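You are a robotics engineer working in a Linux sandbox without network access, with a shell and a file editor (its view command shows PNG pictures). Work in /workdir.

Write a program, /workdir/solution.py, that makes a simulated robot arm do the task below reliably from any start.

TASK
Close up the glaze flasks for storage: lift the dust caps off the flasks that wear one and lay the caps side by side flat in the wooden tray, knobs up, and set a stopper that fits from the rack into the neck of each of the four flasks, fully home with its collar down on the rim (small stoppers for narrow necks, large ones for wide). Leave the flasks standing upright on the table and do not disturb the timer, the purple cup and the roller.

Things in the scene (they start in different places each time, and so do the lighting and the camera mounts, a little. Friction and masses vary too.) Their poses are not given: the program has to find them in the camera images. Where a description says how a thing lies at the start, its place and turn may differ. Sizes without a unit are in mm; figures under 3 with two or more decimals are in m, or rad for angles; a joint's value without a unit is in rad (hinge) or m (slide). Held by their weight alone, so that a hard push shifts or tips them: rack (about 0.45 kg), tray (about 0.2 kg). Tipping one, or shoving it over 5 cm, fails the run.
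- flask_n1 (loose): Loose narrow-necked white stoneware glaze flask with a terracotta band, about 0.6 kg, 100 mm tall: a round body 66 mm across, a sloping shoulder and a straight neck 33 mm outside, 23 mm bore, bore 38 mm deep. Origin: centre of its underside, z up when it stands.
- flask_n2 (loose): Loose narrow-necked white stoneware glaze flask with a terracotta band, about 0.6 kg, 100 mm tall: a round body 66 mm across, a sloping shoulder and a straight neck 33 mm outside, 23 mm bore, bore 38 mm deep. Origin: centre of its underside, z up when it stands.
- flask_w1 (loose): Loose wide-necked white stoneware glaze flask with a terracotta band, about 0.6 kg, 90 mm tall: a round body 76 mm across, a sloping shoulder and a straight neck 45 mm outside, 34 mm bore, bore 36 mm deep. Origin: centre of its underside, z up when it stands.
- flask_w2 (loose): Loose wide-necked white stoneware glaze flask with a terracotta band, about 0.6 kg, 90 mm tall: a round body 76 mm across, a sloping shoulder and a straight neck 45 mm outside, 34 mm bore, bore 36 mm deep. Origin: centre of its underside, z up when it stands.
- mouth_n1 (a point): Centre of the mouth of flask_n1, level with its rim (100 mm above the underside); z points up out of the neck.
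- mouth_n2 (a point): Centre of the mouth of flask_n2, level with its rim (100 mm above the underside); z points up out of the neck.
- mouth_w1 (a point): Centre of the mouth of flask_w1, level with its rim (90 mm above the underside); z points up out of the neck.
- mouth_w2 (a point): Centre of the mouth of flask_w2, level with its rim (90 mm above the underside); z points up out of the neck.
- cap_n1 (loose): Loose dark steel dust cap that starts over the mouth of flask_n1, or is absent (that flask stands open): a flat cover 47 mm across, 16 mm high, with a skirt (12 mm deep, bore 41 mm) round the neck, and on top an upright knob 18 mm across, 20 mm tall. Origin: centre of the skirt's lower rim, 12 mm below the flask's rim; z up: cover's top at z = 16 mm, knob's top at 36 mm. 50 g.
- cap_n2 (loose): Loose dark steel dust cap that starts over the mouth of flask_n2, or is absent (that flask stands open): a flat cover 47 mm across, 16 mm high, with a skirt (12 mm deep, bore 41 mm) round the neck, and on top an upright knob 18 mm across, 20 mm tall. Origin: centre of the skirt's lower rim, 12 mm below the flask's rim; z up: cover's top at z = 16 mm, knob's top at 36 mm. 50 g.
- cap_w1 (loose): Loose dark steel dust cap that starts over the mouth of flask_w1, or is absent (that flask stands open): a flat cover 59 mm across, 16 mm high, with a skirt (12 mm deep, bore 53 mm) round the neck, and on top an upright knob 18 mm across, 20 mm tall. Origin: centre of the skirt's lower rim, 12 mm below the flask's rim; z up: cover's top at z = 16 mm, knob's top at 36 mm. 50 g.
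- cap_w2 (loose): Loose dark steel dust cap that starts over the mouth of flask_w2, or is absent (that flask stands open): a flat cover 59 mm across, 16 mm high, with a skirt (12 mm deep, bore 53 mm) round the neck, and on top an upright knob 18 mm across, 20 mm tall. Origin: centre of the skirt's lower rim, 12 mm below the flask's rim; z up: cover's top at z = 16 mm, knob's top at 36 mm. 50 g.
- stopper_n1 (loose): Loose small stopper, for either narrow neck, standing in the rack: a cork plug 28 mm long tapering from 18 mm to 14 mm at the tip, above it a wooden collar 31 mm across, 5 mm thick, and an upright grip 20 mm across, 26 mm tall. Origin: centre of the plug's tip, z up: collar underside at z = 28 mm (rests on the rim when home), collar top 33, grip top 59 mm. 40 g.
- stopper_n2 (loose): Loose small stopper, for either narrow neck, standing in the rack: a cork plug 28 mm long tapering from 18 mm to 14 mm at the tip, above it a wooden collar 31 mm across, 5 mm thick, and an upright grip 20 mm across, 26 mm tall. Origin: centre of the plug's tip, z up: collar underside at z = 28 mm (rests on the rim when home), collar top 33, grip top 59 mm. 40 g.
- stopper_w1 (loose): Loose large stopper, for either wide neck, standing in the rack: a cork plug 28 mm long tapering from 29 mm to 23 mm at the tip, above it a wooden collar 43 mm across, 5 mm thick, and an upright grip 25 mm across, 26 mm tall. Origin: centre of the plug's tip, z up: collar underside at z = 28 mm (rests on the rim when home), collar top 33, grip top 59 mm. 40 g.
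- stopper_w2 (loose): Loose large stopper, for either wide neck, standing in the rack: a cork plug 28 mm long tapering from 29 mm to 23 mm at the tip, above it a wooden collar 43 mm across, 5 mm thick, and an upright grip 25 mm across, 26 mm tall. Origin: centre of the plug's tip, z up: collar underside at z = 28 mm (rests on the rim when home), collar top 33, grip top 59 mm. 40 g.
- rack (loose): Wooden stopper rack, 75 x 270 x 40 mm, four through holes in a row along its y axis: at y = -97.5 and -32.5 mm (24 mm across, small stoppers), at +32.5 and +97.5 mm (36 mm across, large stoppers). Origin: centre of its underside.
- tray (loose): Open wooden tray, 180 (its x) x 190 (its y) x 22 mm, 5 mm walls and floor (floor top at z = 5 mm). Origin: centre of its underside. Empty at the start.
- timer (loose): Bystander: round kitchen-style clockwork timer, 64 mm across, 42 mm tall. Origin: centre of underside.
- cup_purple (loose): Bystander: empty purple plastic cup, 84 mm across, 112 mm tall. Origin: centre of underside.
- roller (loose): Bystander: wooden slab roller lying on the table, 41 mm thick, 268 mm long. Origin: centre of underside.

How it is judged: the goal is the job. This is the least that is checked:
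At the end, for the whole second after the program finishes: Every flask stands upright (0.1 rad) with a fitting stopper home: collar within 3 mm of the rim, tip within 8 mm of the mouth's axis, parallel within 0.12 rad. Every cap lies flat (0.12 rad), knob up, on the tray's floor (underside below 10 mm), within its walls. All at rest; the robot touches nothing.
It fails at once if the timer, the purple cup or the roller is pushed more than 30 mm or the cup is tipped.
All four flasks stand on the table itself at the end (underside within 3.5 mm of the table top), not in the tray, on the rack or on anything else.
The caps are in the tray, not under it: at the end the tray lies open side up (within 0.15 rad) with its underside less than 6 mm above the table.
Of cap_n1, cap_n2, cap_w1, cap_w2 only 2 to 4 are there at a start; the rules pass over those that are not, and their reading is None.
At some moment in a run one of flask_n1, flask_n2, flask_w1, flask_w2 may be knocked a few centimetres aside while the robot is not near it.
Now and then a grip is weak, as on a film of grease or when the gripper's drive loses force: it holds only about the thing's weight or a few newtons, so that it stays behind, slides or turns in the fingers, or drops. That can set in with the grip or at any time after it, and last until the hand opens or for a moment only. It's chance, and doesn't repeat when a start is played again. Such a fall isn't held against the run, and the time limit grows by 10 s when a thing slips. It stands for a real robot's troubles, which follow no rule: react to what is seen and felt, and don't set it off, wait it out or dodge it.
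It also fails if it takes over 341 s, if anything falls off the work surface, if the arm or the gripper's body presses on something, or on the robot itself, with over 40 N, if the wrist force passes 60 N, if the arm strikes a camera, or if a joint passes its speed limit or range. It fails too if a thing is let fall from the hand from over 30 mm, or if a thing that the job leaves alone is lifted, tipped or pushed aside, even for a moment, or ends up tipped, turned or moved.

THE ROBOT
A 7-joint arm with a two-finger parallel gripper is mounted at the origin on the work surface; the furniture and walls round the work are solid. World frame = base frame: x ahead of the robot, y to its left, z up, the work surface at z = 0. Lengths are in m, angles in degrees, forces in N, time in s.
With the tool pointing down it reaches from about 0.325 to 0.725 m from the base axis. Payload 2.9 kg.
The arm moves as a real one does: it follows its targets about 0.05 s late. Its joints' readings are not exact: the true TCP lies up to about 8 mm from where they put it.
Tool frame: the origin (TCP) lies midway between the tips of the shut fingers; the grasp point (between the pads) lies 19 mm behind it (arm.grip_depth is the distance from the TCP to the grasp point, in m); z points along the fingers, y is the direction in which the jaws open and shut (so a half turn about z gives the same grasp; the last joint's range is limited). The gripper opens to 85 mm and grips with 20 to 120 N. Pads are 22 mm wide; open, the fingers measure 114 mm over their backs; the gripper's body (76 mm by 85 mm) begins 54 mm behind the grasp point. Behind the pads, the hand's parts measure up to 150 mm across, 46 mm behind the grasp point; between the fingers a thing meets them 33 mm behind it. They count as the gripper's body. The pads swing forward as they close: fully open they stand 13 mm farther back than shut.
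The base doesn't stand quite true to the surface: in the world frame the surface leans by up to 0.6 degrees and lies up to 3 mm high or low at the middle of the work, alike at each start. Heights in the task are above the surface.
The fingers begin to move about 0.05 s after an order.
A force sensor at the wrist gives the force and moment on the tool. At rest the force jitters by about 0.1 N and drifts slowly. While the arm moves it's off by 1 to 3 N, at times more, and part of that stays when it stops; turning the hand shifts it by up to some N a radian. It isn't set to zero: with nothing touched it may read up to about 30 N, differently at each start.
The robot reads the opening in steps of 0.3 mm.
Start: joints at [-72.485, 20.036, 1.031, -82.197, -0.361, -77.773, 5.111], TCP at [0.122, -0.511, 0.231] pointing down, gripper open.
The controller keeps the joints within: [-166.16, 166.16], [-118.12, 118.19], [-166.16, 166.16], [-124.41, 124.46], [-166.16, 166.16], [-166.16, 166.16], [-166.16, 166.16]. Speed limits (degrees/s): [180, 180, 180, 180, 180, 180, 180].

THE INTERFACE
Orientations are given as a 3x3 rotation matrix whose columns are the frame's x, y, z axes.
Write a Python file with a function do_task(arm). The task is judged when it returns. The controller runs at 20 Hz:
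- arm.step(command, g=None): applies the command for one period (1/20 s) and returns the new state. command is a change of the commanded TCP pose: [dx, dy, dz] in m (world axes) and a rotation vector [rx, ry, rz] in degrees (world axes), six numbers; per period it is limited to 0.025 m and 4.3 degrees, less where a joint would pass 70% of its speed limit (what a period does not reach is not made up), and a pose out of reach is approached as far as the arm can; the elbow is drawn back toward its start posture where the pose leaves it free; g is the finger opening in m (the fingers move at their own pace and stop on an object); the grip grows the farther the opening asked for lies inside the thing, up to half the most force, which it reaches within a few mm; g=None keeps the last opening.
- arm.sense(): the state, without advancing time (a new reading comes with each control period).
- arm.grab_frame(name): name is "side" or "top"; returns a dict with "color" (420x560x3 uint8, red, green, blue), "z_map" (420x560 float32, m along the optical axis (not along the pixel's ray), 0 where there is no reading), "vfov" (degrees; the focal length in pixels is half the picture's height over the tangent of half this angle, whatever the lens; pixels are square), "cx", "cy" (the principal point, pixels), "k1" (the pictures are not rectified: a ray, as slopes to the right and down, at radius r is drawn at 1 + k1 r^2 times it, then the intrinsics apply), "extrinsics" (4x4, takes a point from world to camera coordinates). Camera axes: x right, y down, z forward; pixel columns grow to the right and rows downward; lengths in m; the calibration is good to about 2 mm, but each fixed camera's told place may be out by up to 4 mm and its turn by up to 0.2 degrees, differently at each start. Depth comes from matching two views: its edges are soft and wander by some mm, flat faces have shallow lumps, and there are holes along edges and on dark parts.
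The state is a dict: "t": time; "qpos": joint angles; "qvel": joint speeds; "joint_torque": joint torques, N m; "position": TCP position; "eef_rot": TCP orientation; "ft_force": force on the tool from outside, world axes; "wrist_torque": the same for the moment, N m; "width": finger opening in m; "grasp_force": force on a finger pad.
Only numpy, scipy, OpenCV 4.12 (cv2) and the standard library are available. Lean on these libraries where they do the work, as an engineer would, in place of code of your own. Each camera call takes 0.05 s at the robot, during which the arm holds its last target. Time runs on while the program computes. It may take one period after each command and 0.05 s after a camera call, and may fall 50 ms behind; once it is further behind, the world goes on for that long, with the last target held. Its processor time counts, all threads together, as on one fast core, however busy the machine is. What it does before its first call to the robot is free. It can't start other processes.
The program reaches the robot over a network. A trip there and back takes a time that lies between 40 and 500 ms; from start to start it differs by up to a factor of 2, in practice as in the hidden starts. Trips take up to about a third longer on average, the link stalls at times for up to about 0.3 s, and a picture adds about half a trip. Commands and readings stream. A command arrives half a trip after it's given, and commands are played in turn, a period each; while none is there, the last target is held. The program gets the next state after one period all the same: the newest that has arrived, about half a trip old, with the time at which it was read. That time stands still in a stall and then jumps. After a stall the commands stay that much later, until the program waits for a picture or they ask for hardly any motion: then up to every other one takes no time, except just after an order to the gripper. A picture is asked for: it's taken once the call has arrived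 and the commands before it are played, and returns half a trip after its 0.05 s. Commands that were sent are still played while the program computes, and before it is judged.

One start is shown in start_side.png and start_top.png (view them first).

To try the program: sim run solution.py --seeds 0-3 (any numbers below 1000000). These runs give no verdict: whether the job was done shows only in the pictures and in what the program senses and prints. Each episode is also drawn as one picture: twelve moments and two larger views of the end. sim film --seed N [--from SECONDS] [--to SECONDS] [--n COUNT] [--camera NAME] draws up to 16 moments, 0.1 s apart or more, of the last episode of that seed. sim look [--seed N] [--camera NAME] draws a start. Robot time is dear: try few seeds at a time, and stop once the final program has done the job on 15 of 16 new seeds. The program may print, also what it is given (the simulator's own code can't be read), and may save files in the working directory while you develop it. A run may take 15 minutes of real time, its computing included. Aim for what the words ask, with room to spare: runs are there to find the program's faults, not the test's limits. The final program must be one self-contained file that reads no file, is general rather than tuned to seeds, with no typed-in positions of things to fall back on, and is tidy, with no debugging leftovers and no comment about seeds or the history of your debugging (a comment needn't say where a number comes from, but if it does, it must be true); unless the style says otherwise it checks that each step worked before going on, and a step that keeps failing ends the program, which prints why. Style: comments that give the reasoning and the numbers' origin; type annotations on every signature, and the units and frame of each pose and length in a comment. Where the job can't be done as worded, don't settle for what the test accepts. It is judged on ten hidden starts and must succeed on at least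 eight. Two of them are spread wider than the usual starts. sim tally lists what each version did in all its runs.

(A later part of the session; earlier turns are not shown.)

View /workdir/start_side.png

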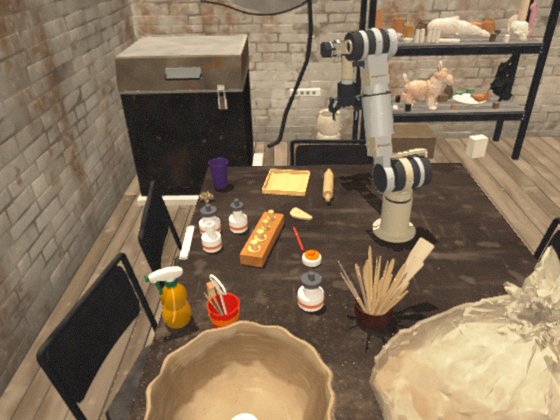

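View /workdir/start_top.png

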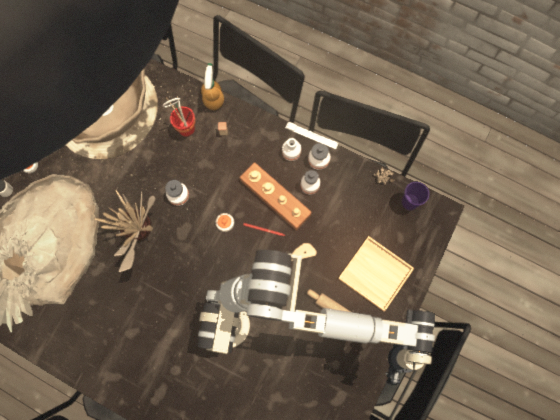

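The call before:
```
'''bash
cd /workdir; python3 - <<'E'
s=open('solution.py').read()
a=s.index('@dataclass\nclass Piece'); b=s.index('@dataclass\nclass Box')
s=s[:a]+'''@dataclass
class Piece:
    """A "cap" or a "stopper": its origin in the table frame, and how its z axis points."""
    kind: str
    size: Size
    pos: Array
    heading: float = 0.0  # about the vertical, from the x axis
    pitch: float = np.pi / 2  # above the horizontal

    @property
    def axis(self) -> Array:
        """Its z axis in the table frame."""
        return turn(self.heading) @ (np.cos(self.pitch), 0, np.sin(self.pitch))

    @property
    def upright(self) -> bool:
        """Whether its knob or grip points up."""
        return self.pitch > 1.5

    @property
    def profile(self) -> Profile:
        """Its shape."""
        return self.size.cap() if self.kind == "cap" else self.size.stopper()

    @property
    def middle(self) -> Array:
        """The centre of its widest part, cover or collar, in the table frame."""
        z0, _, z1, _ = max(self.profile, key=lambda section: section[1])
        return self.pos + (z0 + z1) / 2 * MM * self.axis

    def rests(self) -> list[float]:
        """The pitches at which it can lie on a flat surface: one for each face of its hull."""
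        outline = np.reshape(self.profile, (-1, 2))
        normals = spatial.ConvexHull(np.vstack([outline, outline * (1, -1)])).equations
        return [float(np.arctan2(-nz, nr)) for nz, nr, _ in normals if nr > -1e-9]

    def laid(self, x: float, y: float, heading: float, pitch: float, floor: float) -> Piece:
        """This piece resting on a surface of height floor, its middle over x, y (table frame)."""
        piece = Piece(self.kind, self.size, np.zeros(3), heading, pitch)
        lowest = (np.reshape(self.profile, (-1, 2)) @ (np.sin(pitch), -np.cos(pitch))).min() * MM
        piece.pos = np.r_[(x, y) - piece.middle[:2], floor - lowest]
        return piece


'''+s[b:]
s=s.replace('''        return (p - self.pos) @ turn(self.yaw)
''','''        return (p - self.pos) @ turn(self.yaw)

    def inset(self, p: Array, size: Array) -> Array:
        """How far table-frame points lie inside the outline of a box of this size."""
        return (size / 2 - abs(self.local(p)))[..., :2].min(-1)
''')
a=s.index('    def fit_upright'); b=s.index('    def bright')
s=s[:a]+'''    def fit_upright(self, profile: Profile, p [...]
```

View /workdir/pics/z.png

```text
spot [0.083 0.103 0.   ] 21 95.0 65.333336
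stopper narrow [-90.] [65.381 93.122] 402 88.1
stopper narrow [ 17. 312.] [72.878 85.6  ] 289 90.3
stopper narrow [ 17. 486.] [69.629 88.354] 315 88.3
stopper narrow [90.] [66.204 91.327] 398 88.1
stopper narrow [-12. 321.] [71.982 85.491] 280 89.7
stopper narrow [-12. 527.] [77.699 92.228] 479 90.2
stopper narrow [ -0. 194.] [77.744 93.9  ] 468 95.5
stopper narrow [ -0. 349.] [73.936 94.344] 508 90.3
stopper wide [-90.] [65.093 88.813] 280 85.9
stopper wide [ 20. 206.] [71.024 92.473] 292 89.1
stopper wide [ 20. 388.] [81.574 95.921] 393 105.7
stopper wide [90.] [ 80.096 101.66 ] 730 108.5
stopper wide [-19. 207.] [80.269 95.517] 398 105.6
stopper wide [-19. 356.] [70.421 89.363] 345 86.2
stopper wide [ -0. 209.] [77.201 94.302] 346 100.3
stopper wide [ -0. 390.] [76.93 94.88] 334 99.4
spot [ 0.104 -0.527  0.   ] 21 81.666664 56.666668
stopper narrow [-90.] [ 104.563 -526.34 ] 153 102.1
stopper narrow [ 17. 298.] [ 115.153 -526.99 ] 118 99.1
stopper narrow [ 17. 472.] [ 107.993 -524.134] 142 111.5
stopper narrow [90.] [ 104.288 -522.86 ] 148 106.6
stopper narrow [-12. 294.] [ 108.514 -525.19 ] 141 106.1
stopper narrow [-12. 480.] [ 112.027 -526.548] 128 105.8
stopper narrow [ -0. 291.] [ 110.504 -527.497] 138 102.8
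stopper narrow [ -0. 474.] [ 111.161 -526.867] 137 106.8
stopper wide [-90.] [ 101.673 -524.663] 151 119.5
stopper wide [20. 57.] [ 108.031 -542.963] 110 88.0
stopper wide [ 20. 223.] [ 115.815 -539.875] 100 84.1
stopper wide [90.] [ 102.563 -524.533] 151 119.1
stopper wide [-19. 117.] [ 113.963 -527.346] 109 114.6
stopper wide [-19. 291.] [ 109.268 -518.993] 138 123.2
stopper wide [-0. 55.] [ 107.269 -539.364] 132 93.2
stopper wide [ -0. 232.] [ 106.85 -542.41] 127 86.2
spot [0.125 0.577 0.   ] 24 101.33333 71.5
stopper narrow [-90.] [136.63 579.56] 453 132.9
stopper narrow [17. 15.] [125.045 576.646] 453 126.2
stopper narrow [ 17. 186.] [117.928 591.352] 359 136.8
stopper narrow [90.] [129.863 570.039] 465 133.8
stopper narrow [-12.  32.] [131.2   581.051] 443 126.9
stopper narrow [-12. 210.] [130.514 581.18 ] 444 129.1
stopper narrow [-0. 28.] [130.17  580.478] 444 128.0
stopper narrow [ -0. 208.] [128.516 579.162] 448 126.2
stopper wide [-90.] [141.817 576.287] 421 133.2
stopper wide [ 20. 190.] [119.084 591.837] 354 131.6
stopper wide [ 20. 363.] [125.597 577.197] 446 123.4
stopper wide [90.] [142.086 574.877] 422 133.4
stopper wide [-19.   8.] [120.657 592.234] 365 131.3
stopper wide [-19. 189.] [128.183 574.443] 446 124.0
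stopper wide [-0. -3.] [116.038 592.341] 329 133.6
stopper wide [ -0. 172.] [121.696 590.554] 357 132.7
spot [0.158 0.604 0.   ] 26 110.833336 79.0
stopper narrow [-90.] [140.633 624.084] 180 101.2
stopper narrow [ 17. 237.] [156.699 607.002] 408 97.1
stopper narrow [ 17. 433.] [155.263 608.493] 361 93.2
stopper narrow [90.] [139.742 622.162] 179 101.2
stopper narrow [-12. 240.] [157.866 603.844] 411 99.7
stopper narrow [-12. 433.] [152.887 604.018] 377 93.6
stopper narrow [ -0. 246.] [155.335 606.283] 395 94.0
stopper narrow [ -0. 433.] [153.835 604.362] 376 94.2
stopper wide [-90.] [136.779 626.485] 148 101.1
stopper wide [20. 62.] [156.244 604.342] 401 105.8
stopper wide [ 20. 251.] [154.747 608.191] 361 105.4
stopper wide [90.] [136.241 627.705] 146 101.1
stopper wide [-19. 279.] [143.089 612.417] 199 89.4
stopper wide [-19. 428.] [154.057 605.827] 382 105.7
stopper wide [-0. 63.] [156.466 604.776] 402 107.7
stopper wide [ -0. 254.] [154.399 605.243] 358 105.5
spot [ 0.221 -0.725  0.   ] 45 69.333336 57.333332
cap wide [90.] [ 223.929 -712.423] 288 137.0
cap wide [-90.] [ 222.894 -751.713] 197 131.8
cap wide [-0. 92.] [ 222.698 -738.828] 142 128.4
cap wide [ -0. 270.] [ 221.831 -736.558] 131 129.9
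cap wide [-46. 278.] [ 222.896 -727.52 ] 253 130.1
cap wide [-46. 449.] [ 220.601 -741.382] 124 124.2
spot [0.296 0.382 0.   ] 74 244.33334 132.0
stopper narrow [-90.] [293.266 388.819] 250 50.7
stopper narrow [ 17. 120.] [298.561 384.756] 130 30.2
stopper narrow [ 17. 292.] [300.057 382.104] 174 30.1
stopper narrow [90.] [290.876 382.553] 260 55.7
stopper narrow [-12. 300.] [299.859 382.799] 162 25.1
stopper narrow [-12. 472.] [299.846 381.123] 129 25.2
stopper narrow [ -0. 295.] [299.334 383.332] 171 26.1
stopper narrow [ -0. 474.] [299.828 381.878] 130 25.0
stopper wide [-90.] [289.589 382.483] 271 78.7
stopper wide [20. 30.] [295.062 381.412] 293 72.7
stopper wide [ 20. 215.] [296.721 389.716] 216 80.2
stopper wide [90.] [288.134 380.998] 262 79.6
stopper wide [-19. 209.] [295.664 381.896] 303 70.4
stopper wide [-19. 396.] [296.958 389.388] 240 82.1
stopper wide [ -0. 211.] [295.711 382.193] 266 74.1
stopper wide [ -0. 391.] [295.201 380.178] 272 76.3
spot [0.437 0.457 0.   ] 56 246.16666 135.16667
stopper narrow [-90.] [431.947 464.923] 269 55.6
stopper narrow [ 17. 280.] [440.108 464.203] 176 36.9
stopper narrow [ 17. 468.] [439.016 466.974] 141 36.6
stopper narrow [90.] [429.062 462.357] 267 57.7
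stopper narrow [-12.  99.] [439.746 463.098] 137 37.1
stopper narrow [-12. 289.] [440.347 463.73 ] 170 35.7
stopper narrow [ -0. 103.] [439.521 463.872] 136 36.4
stopper narrow [ -0. 284.] [440.038 463.357] 161 35.1
stopper wide [-90.] [428.229 463.025] 269 76.8
stopper wide [20. 24.] [436.209 461.84 ] 289 75.5
stopper wide [ 20. 207.] [438.379 468.83 ] 235 83.2
stopper wide [90.] [427.697 462.095] 261 77.7
stopper wide [-19. 204.] [435.741 460.278] 295 76.3
stopper wide [-19. 387.] [439.129 466.084] 262 84.6
stopper wide [ -0. 200.] [436.118 458.494] 261 77.5
stopper wide [ -0. 381.] [435.479 459.313] 272 80.3
spot [0.53  0.076 0.   ] 23 90.0 61.666668
stopper narrow [-90.] [532.157  79.714] 815 83.4
stopper narrow [17. 39.] [535.952  81.081] 723 89.9
stopper narrow [ 17. 223.] [530.853  75.7  ] 736 105.0
stopper narrow [90.] [532.7    85.451] 756 71.7
stopper narrow [-12.  29.] [527.46   82.008] 740 95.5
stopper narrow [-12. 201.] [530.608  80.658] 763 94.6
stopper narrow [-0. 27.] [528.114  85.186] 720 89.1
stopper narrow [ -0. 203.] [526.234  81.359] 755 96.6
stopper wide [-90.] [530.081  76.72 ] 789 104.8
stopper wide [20. 47.] [536.195  82.089] 669 93.7
stopper wide [ 20. 228.] [528.518  70.314] 661 120.7
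stopper wide [90.] [529.225  76.88 ] 786 104.5
stopper wide [-19. 210.] [535.173  84.176] 677 87.0
stopper wide [-19. 407.] [528.481  70.477] 662 121.0
stopper wide [ -0. 202.] [522.955  84.827] 665 100.8
stopper wide [ -0. 383.] [524.138  86.006] 657 99.8
spot [0.587 0.16  0.   ] 82 246.33334 140.0
stopper narrow [-90.] [594.595 149.755] 735 86.0
stopper narrow [17. 92.] [594.43  157.248] 689 86.3
stopper narrow [ 17. 277.] [599.176 156.798] 596 83.2
stopper narrow [90.] [593.868 146.795] 731 87.2
stopper narrow [-12.  36.] [587.181 145.847] 636 89.7
stopper narrow [-12. 212.] [586.344 146.335] 612 87.3
stopper narrow [ -0. 101.] [598.574 155.448] 616 87.6
stopper narrow [ -0. 282.] [598.99  156.454] 599 84.7
stopper wide [-90.] [595.148 146.589] 595 84.9
stopper wide [ 20. 276.] [596.111 153.973] 499 63.9
stopper wide [ 20. 470.] [596.476 154.515] 507 62.1
stopper wide [90.] [594.155 146.034] 596 85.7
stopper wide [-19.  94.] [595.906 154.654] 507 64.4
stopper wide [-19. 292.] [596.635 153.333] 503 58.8
stopper wide [ -0. 101.] [596.258 154.925] 520 64.1
stopper wide [ -0. 282.] [596.411 154.815] 521 64.1
spot [ 0.644 -0.143  0.   ] 97 217.33333 112.666664
stopper narrow [-90.] [ 657.718 -138.153] 422 51.9
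stopper narrow [17. 33.] [ 657.525 -138.229] 366 51.1
stopper narrow [ 17. 211.] [ 658.682 -138.016] 326 41.0
stopper narrow [90.] [ 653.428 -140.092] 419 52.0
stopper narrow [-12. 211.] [ 655.659 -140.619] 387 48.2
stopper narrow [-12. 391.] [ 657.43  -138.549] 321 46.1
stopper narrow [-0. 33.] [ 658.558 -138.071] 339 50.1
stopper narrow [ -0. 213.] [ 661.214 -136.279] 331 49.6
stopper wide [-90.] [ 657.514 -136.034] 380 63.1
stopper wide [20. 57.] [ 648.557 -148.982] 417 52.7
stopper wide [ 20. 212.] [ 654.417 -140.841] 288 34.4
stopper wide [90.] [ 656.568 -136.239] 383 64.3
stopper wide [-19. 217.] [ 654.779 -140.117] 366 31.8
stopper wide [-19. 391.] [ 654.929 -140.363] 285 35.9
stopper wide [ -0. 213.] [ 658.389 -137.808] 272 33.8
stopper wide [ -0. 394.] [ 659.063 -137.869] 287 35.8
spot [ 0.65  -0.296  0.   ] 110 143.83334 132.83334
cap wide [90.] [ 657.321 -285.193] 240 67.6
cap wide [-90.] [ 650.759 -282.367] 261 71.9
cap wide [ -0. 284.] [ 654.841 -282.477] 266 74.2
cap wide [ -0. 475.] [ 652.044 -291.593] 273 74.4
cap wide [-46. 266.] [ 649.715 -294.685] 167 61.0
cap wide [-46. 433.] [ 653.534 -282.449] 194 86.3
spot [ 0.677 -0.389  0.   ] 33 80.0 92.333336
cap wide [90.] [ 670.124 -400.886] 123 92.2
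cap wide [-90.] [ 685.235 -404.251] 108 75.3
cap wide [ -0. 344.] [ 676.074 -402.657] 79 75.7
cap wide [ -0. 525.] [ 677.19  -403.372] 78 75.0
cap wide [-46. 362.] [ 678.767 -404.344] 116 80.6
cap wide [-46. 522.] [ 670.401 -402.406] 103 96.8
spot [ 0.734 -0.422  0.   ] 44 72.83333 85.16667
cap wide [90.] [ 737.849 -409.075] 157 124.6
cap wide [-90.] [ 729.618 -407.765] 158 130.6
cap wide [ -0. 131.] [ 731.469 -408.163] 183 118.5
cap wide [ -0. 308.] [ 731.55  -410.454] 203 120.0
cap wide [-46. 232.] [ 733.95  -402.982] 161 129.6
cap wide [-46. 298.] [ 730.607 -407.667] 152 125.1
== 4 10.869607200999999 ['nc', 'wo', 'no', 'wo'] 0
  -> stopper narrow [0.3   0.381 0.016] [472. -12.]
  -> stopper narrow [0.44  0.464 0.015] [103.  -0.]
  -> cap wide [ 0.677 -0.403  0.03 ] [525.  -0.]
  -> stopper wide [ 0.116 -0.54   0.021] [223.  20.]
  -> stopper wide [ 0.658 -0.138  0.022] [213.  -0.]
   cap off [ 0.823 -4.204]
   cap off [ 1.357 -2.204]
spot [0.101 0.481 0.   ] 29 97.0 65.666664
stopper narrow [-90.] [ 95.718 479.975] 334 117.0
stopper narrow [17. 65.] [ 90.41  483.223] 296 124.2
stopper narrow [ 17. 224.] [103.293 480.481] 324 110.2
stopper narrow [90.] [ 96.807 478.539] 339 116.9
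stopper narrow [-12. 273.] [ 97.953 481.735] 322 111.5
stopper narrow [-12. 457.] [101.424 479.41 ] 321 105.4
stopper narrow [ -0. 276.] [100.509 481.271] 321 106.0
stopper narrow [ -0. 458.] [100.144 481.617] 326 108.0
stopper wide [-90.] [ 92.373 479.027] 318 131.4
stopper wide [20. 85.] [ 93.007 481.494] 282 127.6
stopper wide [ 20. 270.] [ 95.588 478.197] 287 126.3
stopper wide [90.] [ 92.809 475.216] 304 132.5
stopper wide [-19. 258.] [ 92.137 479.489] 274 128.3
stopper wide [-19. 451.] [ 95.813 478.594] 292 125.4
stopper wide [ -0. 264.] [ 92.865 479.61 ] 279 129.2
stopper wide [ -0. 445.] [ 93.546 479.179] 286 127.4
spot [ 0.29  -0.326  0.   ] 85 105.333336 98.0
cap narrow [90.] [ 284.179 -319.609] 82 54.4
cap narrow [-90.] [ 286.408 -319.771] 96 75.8
cap narrow [ -0. 162.] [ 288.838 -319.82 ] 93 69.5
cap narrow [ -0. 367.] [ 283.516 -320.847] 93 67.8
cap narrow [-36. 372.] [ 288.697 -319.418] 82 82.5
cap narrow [-36. 486.] [ 289.983 -324.291] 96 63.7
spot [ 0.38  -0.206  0.   ] 99 245.66667 146.0
stopper narrow [-90.] [ 381.457 -207.112] 321 50.6
stopper narrow [17. 56.] [ 384.622 -205.012] 215 43.1
stopper narrow [ 17. 231.] [ 384.316 -205.788] 178 32.6
stopper narrow [90.] [ 381.34  -206.562] 321 55.1
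stopper narrow [-12. 237.] [ 384.616 -205.111] 200 38.5
stopper narrow [-12. 413.] [ 383.589 -206.612] 198 36.1
stopper narrow [ -0. 234.] [ 383.704 -206.32 ] 198 36.5
stopper narrow [ -0. 412.] [ 383.29 -206.36] 214 37.5
stopper wide [-90.] [ 379.423 -208.317] 263 72.0
stopper wide [ 20. 231.] [ 382.319 -207.14 ] 120 39.2
stopper wide [ 20. 418.] [ 384.185 -204.102] 151 41.1
stopper wide [90.] [ 378.039 -209.748] 262 72.8
stopper wide [-19.  51.] [ 382.545 -206.728] 130 43.6
stopper wide [-19. 235.] [ 384.1   -205.381] 152 42.5
stopper wide [ -0. 233.] [ 382.645 -206.852] 145 35.7
stopper wide [ -0. 414.] [ 383.185 -205.451] 150 38.0
spot [0.389 0.265 0.   ] 69 242.33333 136.66667
stopper narrow [-90.] [398.849 259.839] 274 49.6
stopper narrow [ 17. 150.] [390.962 268.845] 199 26.9
stopper narrow [ 17. 316.] [393.087 267.668] 170 26.2
stopper narrow [90.] [398.491 261.957] 290 54.2
stopper narrow [-12. 327.] [391.421 269.065] 172 20.0
stopper narrow [-12. 499.] [392.879 267.722] 187 22.4
stopper narrow [ -0. 141.] [392.291 268.797] 185 21.8
stopper narrow [ -0. 322.] [393.353 267.646] 165 18.4
stopper wide [-90.] [401.397 263.098] 297 67.5
stopper wide [ 20. 137.] [390.404 270.445] 290 54.7
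stopper wide [ 20. 311.] [389.646 267.395] 271 68.2
stopper wide [90.] [400.69  263.275] 307 69.5
stopper wide [-19. 317.] [390.793 268.924] 292 59.0
stopper wide [-19. 496.] [388.293 266.901] 271 71.7
stopper wide [ -0. 316.] [390.837 265.396] 276 67.0
stopper wide [ -0. 503.] [386.935 266.147] 274 69.3
spot [0.584 0.556 0.   ] 33 147.33333 117.0
stopper narrow [-90.] [595.759 552.012] 344 98.8
stopper narrow [17. 36.] [591.531 545.352] 319 95.8
stopper narrow [ 17. 222.] [596.207 548.202] 327 96.3
stopper narrow [90.] [597.754 555.321] 341 98.8
stopper narrow [-12. 218.] [590.689 543.199] 310 95.3
stopper narrow [-12. 390.] [594.502 553.183] 349 96.9
stopper narrow [ -0. 219.] [588.884 541.078] 312 94.1
stopper narrow [ -0. 402.] [588.852 541.843] 321 95.4
stopper wide [-90.] [597.225 553.881] 338 100.3
stopper wide [20. 45.] [590.275 542.94 ] 313 100.0
stopper wide [ 20. 233.] [592.104 550.403] 322 103.8
stopper wide [90.] [597.728 556.379] 337 100.3
stopper wide [-19. 229.] [593.477 549.156] 328 100.8
stopper wide [-19. 411.] [592.854 551.01 ] 323 103.5
stopper wide [ -0. 235.] [595.455 557.706] 311 102.8
stopper wide [ -0. 416.] [595.699 558.453] 311 103.1
spot [0.704 0.034 0.   ] 98 109.333336 100.83333
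cap narrow [90.] [720.862  22.381] 479 66.8
cap narrow [-90.] [729.634  25.049] 338 68.5
cap narrow [-0. 18.] [730.377  24.948] 349 79.2
cap narrow [ -0. 187.] [721.197  13.917] 446 85.4
cap narrow [-36.  -1.] [711.222  36.34 ] 459 58.3
cap narrow [-36. 187.] [718.425  16.513] 465 77.8
== 3 5.8981013739999995 ['no', 'no', 'wo', 'wo'] 1
  -> stopper narrow [0.393 0.268 0.015] [322.  -0.]
  -> cap narrow [ 0.284 -0.32   0.008] [ 0. 90.]
  -> stopper wide [ 0.382 -0.207  0.021] [231.  20.]
  -> cap narrow [0.73  0.025 0.028] [  0. -90.]
  -> stopper wide [0.59  0.543 0.021] [45. 20.]
   cap off [-0.64  -0.532]
   cap off [-0.279 -0.261]
spot [ 0.071 -0.536  0.   ] 24 60.166664 41.666668
stopper narrow [-90.] [  72.798 -535.939] 196 86.6
stopper narrow [ 17. 332.] [  72.491 -536.186] 190 84.4
stopper narrow [ 17. 503.] [  80.492 -538.188] 184 90.5
stopper narrow [90.] [  71.962 -535.691] 196 87.2
stopper narrow [-12. 150.] [  76.222 -537.762] 185 86.6
stopper narrow [-12. 326.] [  81.15  -539.296] 183 84.7
stopper narrow [ -0. 326.] [  81.172 -539.512] 183 81.8
stopper narrow [ -0. 509.] [  80.202 -539.785] 185 85.1
stopper wide [-90.] [  72.433 -534.655] 193 105.1
stopper wide [ 20. 282.] [  70.618 -541.698] 148 104.4
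stopper wide [ 20. 472.] [  66.985 -546.627] 161 99.8
stopper wide [90.] [  72.299 -534.088] 193 106.1
stopper wide [-19. 110.] [  69.391 -540.854] 152 102.3
stopper wide [-19. 309.] [  75.65  -535.408] 189 109.4
stopper wide [-0. 59.] [  70.21  -536.898] 177 108.5
stopper wide [ -0. 232.] [  64.044 -533.572] 171 122.7
spot [0.188 0.799 0.   ] 17 111.666664 77.0
stopper narrow [-90.] [188.363 799.437] 394 112.0
stopper narrow [ 17. 155.] [174.632 781.596] 237 94.5
stopper narrow [ 17. 279.] [175.188 801.856] 325 92.9
stopper narrow [90.] [188.463 799.437] 391 115.8
stopper narrow [-12. 267.] [171.489 792.9  ] 261 94.2
stopper narrow [-12. 501.] [172.131 784.64 ] 238 94.0
stopper narrow [ -0. 145.] [174.136 783.478] 245 94.2
stopper narrow [ -0. 264.] [171.575 788.953] 265 94.9
stopper wide [-90.] [172.004 790.223] 286 94.4
stopper wide [ 20. 109.] [179.879 794.472] 324 97.0
stopper wide [ 20. 365.] [182.537 788.089] 273 108.2
stopper wide [90.] [188.41  799.896] 392 121.4
stopper wide [-19. 276.] [168.064 790.593] 237 93.0
stopper wide [-19. 551.] [179.941 785.966] 270 106.4
stopper wide [ -0. 242.] [173.647 791.4  ] 266 98.9
stopper wide [ -0. 431.] [174.806 796.99 ] 285 99.4
spot [0.242 0.466 0.   ] 19 165.0 112.333336
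stopper narrow [-90.] [240.808 465.899] 418 106.0
stopper narrow [ 17. 142.] [243.28  459.762] 347 97.6
stopper narrow [ 17. 334.] [242.35  451.362] 319 100.3
stopper narrow [90.] [240.491 464.686] 424 108.1
stopper narrow [-12. 330.] [242.055 456.593] 338 94.9
stopper narrow [-12. 520.] [233.641 449.598] 290 95.7
stopper narrow [ -0. 171.] [237.445 447.491] 292 95.0
stopper narrow [ -0. 338.] [242.297 453.551] 330 98.8
stopper wide [-90.] [237.406 462.805] 389 110.3
stopper wide [20. 63.] [262.056 456.7  ] 330 115.7
stopper wide [ 20. 285.] [235.898 465.507] 322 107.4
stopper wide [90.] [241.276 463.107] 399 113.8
stopper wide [-19. 101.] [236.952 467.606] 337 109.8
stopper wide [-19. 263.] [241.815 469.062] 399 117.3
stopper wide [-0. 13.] [242.944 458.703] 372 109.3
stopper wide [ -0. 189.] [242.707 458.027] 378 109.9
spot [ 0.38  -0.338  0.   ] 97 113.333336 100.333336
cap narrow [90.] [ 374.352 -338.803] 76 52.3
cap narrow [-90.] [ 377.516 -340.809] 86 69.8
cap narrow [-0. -7.] [ 370.812 -338.265] 76 49.9
cap narrow [ -0. 178.] [ 384.172 -339.483] 71 62.6
cap narrow [-36.   0.] [ 379.989 -338.074] 86 41.0
cap narrow [-36. 177.] [ 383.652 -340.735] 76 50.7
cap wide [90.] [ 380.653 -341.943] 85 57.3
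cap wide [-90.] [ 377.333 -339.521] 87 107.3
cap wide [-0. -0.] [ 383.746 -340.788] 91 78.0
cap wide [ -0. 182.] [ 382.762 -337.353] 73 90.8
cap wide [-46.  -9.] [ 379.475 -339.226] 86 75.7
cap wide [-46. 180.] [ 383.153 -339.657] 85 84.6
spot [ 0.431 -0.227  0.   ] 62 252.0 155.0
stopper narrow [-90.] [ 429.833 -232.86 ] 210 59.1
stopper narrow [17. 87.] [ 434.641 -226.942] 114 43.8
stopper narrow [ 17. 259.] [ 434.262 -228.295] 76 49.9
stopper narrow [90.] [ 428.526 -230.999] 216 63.8
stopper narrow [-12.  80.] [ 434.48  -228.559] 101 43.3
stopper narrow [-12. 266.] [ 434.231 -227.655] 77 44.6
stopper narrow [-0. 82.] [ 434.688 -228.498] 103 40.7
stopper narrow [ -0. 263.] [ 434.042 -229.177] 68 43.8
stopper wide [-90.] [ 428.486 -236.544] 237 87.5
stopper wide [ 20. 286.] [ 427.344 -223.26 ] 218 89.9
stopper wide [ 20. 456.] [ 430.781 -223.897] 209 94.3
stopper wide [90.] [ 424.809 -234.831] 234 91.1
stopper wide [-19. 173.] [ 431.125 -229.775] 258 89.8
stopper wide [-19. 347.] [ 435.271 -237.382] 208 93.2
stopper wide [-0. 90.] [ 432.068 -225.603] 194 96.1
stopper wide [ -0. 268.] [ 433.436 -229.25 ] 202 92.1
spot [0.431 0.448 0.   ] 62 247.33334 141.5
stopper narrow [-90.] [427.582 457.35 ] 218 54.5
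stopper narrow [ 17. 107.] [428.962 452.343] 130 30.3
stopper narrow [ 17. 280.] [430.351 449.929] 145 28.7
stopper narrow [90.] [427.367 459.255] 227 61.8
stopper narrow [-12. 100.] [430.121 448.225] 120 24.0
stopper narrow [-12. 285.] [429.474 448.961] 145 24.3
stopper narrow [ -0. 281.] [429.561 448.308] 138 25.4
stopper narrow [ -0. 461.] [429.475 449.133] 122 25.3
stopper wide [-90.] [430.077 456.257] 254 76.6
stopper wide [20. 97.] [428.18  448.706] 224 70.6
stopper wide [ 20. 285.] [431.796 445.039] 235 70.9
stopper wide [90.] [431.342 456.412] 265 77.1
stopper wide [-19. 276.] [427.171 445.919] 219 72.9
stopper wide [-19. 468.] [431.629 445.772] 245 72.1
stopper wide [ -0. 112.] [430.277 445.412] 238 77.2
stopper wide [ -0. 285.] [430.18  443.685] 226 77.9
spot [0.479 0.337 0.   ] 88 240.33334 131.33334
stopper narrow [-90.] [482.866 344.514] 314 57.1
stopper narrow [ 17. 112.] [486.546 349.933] 210 60.4
stopper narrow [ 17. 276.] [487.674 347.333] 188 48.1
stopper narrow [90.] [480.904 340.79 ] 308 55.4
stopper narrow [-12. 290.] [486.689 347.921] 219 54.7
stopper narrow [-12. 462.] [487.69  345.522] 182 51.6
stopper narrow [ -0. 282.] [487.588 347.189] 209 53.5
stopper narrow [ -0. 465.] [487.62  345.454] 197 52.7
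stopper wide [-90.] [480.862 342.08 ] 288 62.0
stopper wide [ 20. 276.] [485.508 341.518] 194 50.3
stopper wide [ 20. 468.] [485.332 343.671] 251 46.9
stopper wide [90.] [480.138 340.849] 289 65.6
stopper wide [-19. 292.] [485.052 346.697] 222 48.7
stopper wide [-19. 458.] [485.754 342.558] 202 48.9
stopper wide [ -0. 283.] [485.877 342.202] 219 49.5
stopper wide [ -0. 467.] [486.349 343.228] 223 50.3
spot [0.536 0.079 0.   ] 101 127.666664 114.0
cap narrow [90.] [523.783  85.599] 230 75.3
cap narrow [-90.] [523.452  81.858] 253 66.7
cap narrow [-0.  7.] [521.546  80.672] 273 81.9
cap narrow [ -0. 179.] [525.304  80.441] 247 82.6
cap narrow [-36.  61.] [518.216  80.966] 234 72.3
cap narrow [-36. 176.] [519.583  81.421] 224 86.5
cap wide [90.] [526.132  86.641] 225 67.4
cap wide [-90.] [522.31   86.564] 245 63.1
cap wide [ -0. 122.] [527.981  74.292] 308 87.9
cap wide [ -0. 268.] [522.784  80.756] 271 79.8
cap wide [-46. -63.] [521.149  78.75 ] 231 65.5
cap wide [-46. 187.] [520.932  85.426] 234 85.7
spot [ 0.59  -0.242  0.   ] 91 243.33333 135.33333
stopper narrow [-90.] [ 593.727 -250.455] 320 62.8
stopper narrow [ 17. 252.] [ 597.087 -251.883] 168 48.9
stopper narrow [ 17. 446.] [ 597.539 -252.029] 167 49.5
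stopper narrow [90.] [ 592.025 -250.497] 321 69.4
stopper narrow [-12.  76.] [ 597.265 -252.551] 169 51.2
stopper narrow [-12. 261.] [ 597.718 -251.573] 166 48.8
stopper narrow [ -0. 259.] [ 597.206 -251.982] 174 48.8
stopper narrow [ -0. 439.] [ 597.287 -252.324] 178 49.9
stopper wide [-90.] [ 590.772 -246.257] 301 70.7
stopper wide [20. 85.] [ 596.029 -247.603] 179 52.4
stopper wide [ 20. 252.] [ 595.279 -252.745] 170 55.6
stopper wide [90.] [ 590.277 -246.489] 301 72.6
stopper wide [-19. 264.] [ 596.395 -249.834] 183 55.5
stopper wide [-19. 433.] [ 595.76  -251.822] 176 56.2
stopper wide [-0. 80.] [ 595.481 -249.77 ] 167 49.5
stopper wide [ -0. 258.] [ 594.976 -252.282] 166 51.9
spot [0.593 0.577 0.   ] 23 146.0 105.0
stopper narrow [-90.] [602.482 568.216] 337 93.3
stopper narrow [17. 55.] [602.435 569.128] 343 89.4
stopper narrow [ 17. 234.] [610.334 577.357] 305 93.4
stopper narrow [90.] [599.639 565.323] 346 97.1
stopper narrow [-12.  59.] [611.156 578.342] 308 90.1
stopper narrow [-12. 228.] [604.834 569.416] 330 91.9
stopper narrow [ -0. 248.] [604.745 570.307] 355 90.3
stopper narrow [ -0. 404.] [606.058 574.878] 352 90.6
stopper wide [-90.] [595.405 563.951] 316 103.8
stopper wide [20. 57.] [612.588 580.077] 271 92.4
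stopper wide [ 20. 225.] [610.356 575.976] 306 94.6
stopper wide [90.] [595.306 563.162] 311 103.8
stopper wide [-19. 369.] [595.975 572.554] 322 109.2
stopper wide [-19. 499.] [600.83  580.453] 333 92.8
stopper wide [ -0. 248.] [614.37  581.273] 319 92.1
stopper wide [ -0. 442.] [612.393 580.451] 337 91.5
== 2 7.538919997000001 ['no', 'wo', 'no', 'wo'] 0
  -> stopper narrow [0.43  0.448 0.016] [100. -12.]
  -> stopper narrow [ 0.434 -0.229  0.015] [263.  -0.]
  -> cap narrow [ 0.38  -0.338  0.024] [  0. -36.]
  -> stopper wide [ 0.595 -0.25   0.022] [80. -0.]
  -> stopper wide [0.486 0.342 0.021] [276.  20.]
  -> cap wide [0.521 0.079 0.026] [-63. -46.]
   cap off [ 0.588 -0.08 ]
   cap off [ 0.014 -0.016]
spot [0.041 0.115 0.   ] 28 96.66667 72.333336
stopper narrow [-90.] [52.529 99.985] 233 82.0
stopper narrow [ 17. 193.] [ 60.315 100.993] 241 83.1
stopper narrow [ 17. 391.] [45.042 93.781] 236 82.0
stopper narrow [90.] [51.968 99.901] 231 80.5
stopper narrow [-12. -16.] [52.233 99.198] 264 81.8
stopper narrow [-12. 215.] [43.862 95.936] 289 82.7
stopper narrow [-0. 14.] [40.539 96.526] 259 83.2
stopper narrow [ -0. 176.] [ 40.575 100.335] 287 80.5
spot [ 0.071 -0.722  0.   ] 21 85.666664 68.0
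cap narrow [90.] [  67.693 -730.763] 521 133.8
cap narrow [-90.] [  70.006 -741.049] 356 134.7
cap narrow [ -0. 141.] [  66.19  -746.921] 386 134.9
cap narrow [ -0. 389.] [  70.174 -747.935] 402 135.4
cap narrow [-36.  86.] [  69.83  -741.551] 336 134.9
cap narrow [-36. 341.] [  69.443 -740.701] 360 135.8
cap wide [90.] [  70.208 -724.727] 589 134.5
cap wide [-90.] [  69.75  -740.411] 290 134.2
cap wide [-0. 89.] [  68.462 -737.847] 270 134.0
cap wide [ -0. 333.] [  70.529 -737.644] 453 134.0
cap wide [-46.  80.] [  70.118 -733.581] 241 134.0
cap wide [-46. 281.] [  68.801 -739.252] 300 135.1
spot [ 0.272 -0.731  0.   ] 22 126.0 90.83333
stopper narrow [-90.] [ 275.347 -749.379] 412 133.5
stopper narrow [17. -0.] [ 270.716 -746.88 ] 321 131.7
stopper narrow [ 17. 178.] [ 271.681 -747.831] 348 132.7
stopper narrow [90.] [ 275.215 -747.947] 413 132.6
stopper narrow [-12. 183.] [ 269.595 -747.117] 341 132.0
stopper narrow [-12. 354.] [ 271.072 -747.824] 329 132.5
stopper narrow [-0. -6.] [ 270.543 -747.395] 328 132.3
stopper narrow [ -0. 179.] [ 271.287 -747.511] 345 132.3
spot [ 0.353 -0.71   0.   ] 23 59.0 46.0
cap narrow [90.] [ 339.496 -711.049] 300 138.4
cap narrow [-90.] [ 337.133 -707.765] 316 134.2
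cap narrow [ -0. 308.] [ 337.329 -706.863] 370 137.0
cap narrow [ -0. 440.] [ 339.148 -711.889] 358 135.0
cap narrow [-36. 297.] [ 336.36  -706.581] 316 134.5
cap narrow [-36. 420.] [ 337.095 -710.445] 326 137.2
cap wide [90.] [ 335.172 -707.45 ] 272 138.6
cap wide [-90.] [ 333.417 -708.736] 300 132.0
cap wide [ -0. 285.] [ 331.457 -707.52 ] 362 134.3
cap wide [ -0. 432.] [ 335.261 -709.578] 321 130.9
cap wide [-46. 352.] [ 340.644 -702.825] 285 134.4
cap wide [-46. 408.] [ 333.161 -706.923] 284 135.6
spot [ 0.392 -0.395  0.   ] 109 161.0 141.66667
cap narrow [90.] [ 391.062 -395.241] 233 30.9
cap narrow [-90.] [ 391.658 -396.294] 243 53.8
cap narrow [ -0. 298.] [ 391.569 -393.928] 368 59.5
cap narrow [ -0. 483.] [ 391.931 -396.177] 357 64.9
cap narrow [-36. 304.] [ 390.821 -394.971] 266 40.2
cap narrow [-36. 463.] [ 388.561 -397.007] 314 60.2
cap wide [90.] [ 393.311 -396.328] 96 27.8
cap wide [-90.] [ 388.71  -394.179] 132 95.3
cap wide [ -0. 305.] [ 387.956 -394.123] 309 82.1
cap wide [ -0. 482.] [ 388.889 -396.183] 303 85.6
cap wide [-46. 292.] [ 389.011 -394.657] 139 71.1
cap wide [-46. 466.] [ 388.496 -394.956] 179 80.1
spot [ 0.413 -0.068  0.   ] 35 103.333336 47.0
stopper narrow [-90.] [433.266 -71.855] 435 82.4
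stopper narrow [ 17. 270.] [436.015 -69.029] 300 84.1
stopper narrow [ 17. 495.] [426.243 -72.263] 516 79.3
stopper narrow [90.] [433.074 -70.845] 426 81.4
stopper narrow [-12.  90.] [404.271 -65.993] 628 99.9
stopper narrow [-12. 265.] [404.796 -69.147] 630 100.6
stopper narrow [-0. 90.] [404.759 -67.537] 628 99.2
stopper narrow [ -0. 263.] [404.472 -65.963] 631 101.3
spot [ 0.467 -0.377  0.   ] 111 159.0 138.0
cap narrow [90.] [ 469.93  -382.228] 96 18.4
cap narrow [-90.] [ 463.95  -380.273] 128 55.4
cap narrow [ -0. 207.] [ 468.784 -378.108] 187 52.5
cap narrow [ -0. 382.] [ 464.736 -380.186] 219 51.2
cap narrow [-36.   0.] [ 464.834 -380.514] 137 40.4
cap narrow [-36. 182.] [ 469.573 -380.139] 173 57.4
cap wide [90.] [ 466.621 -379.607] 242 35.8
cap wide [-90.] [ 462.015 -377.311] 284 92.2
cap wide [ -0. 210.] [ 466.96  -376.973] 229 81.1
cap wide [ -0. 382.] [ 463.243 -378.058] 259 72.7
cap wide [-46.  50.] [ 465.565 -375.458] 180 78.8
cap wide [-46. 178.] [ 465.32  -379.447] 229 84.5
spot [ 0.734 -0.389  0.   ] 37 89.333336 87.333336
cap narrow [90.] [ 739.582 -377.983] 227 118.8
cap narrow [-90.] [ 730.99  -376.169] 225 118.7
cap narrow [ -0. 205.] [ 733.59  -376.216] 242 108.6
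cap narrow [ -0. 350.] [ 730.191 -375.438] 237 120.5
cap narrow [-36. 165.] [ 737.439 -378.675] 255 111.3
cap narrow [-36. 319.] [ 742.314 -386.844] 221 122.3
cap wide [90.] [ 737.224 -374.935] 197 118.8
cap wide [-90.] [ 728.532 -372.855] 197 120.6
cap wide [ -0. 180.] [ 732.161 -372.506] 224 110.2
cap wide [ -0. 326.] [ 740.624 -378.642] 224 122.6
cap wide [-46. 103.] [ 732.737 -375.733] 196 120.0
cap wide [-46. 332.] [ 739.895 -378.911] 169 118.4
== 1 5.611767406999995 ['ws', 'ws', 'no', 'ns'] 0
  -> cap narrow [ 0.47  -0.382  0.013] [ 0. 90.]
  -> cap wide [ 0.393 -0.396  0.013] [ 0. 90.]
  -> stopper narrow [0.052 0.1   0.03 ] [ 0. 90.]
   cap off [-2.429  2.403]
   cap off [-1.221  2.827]
```

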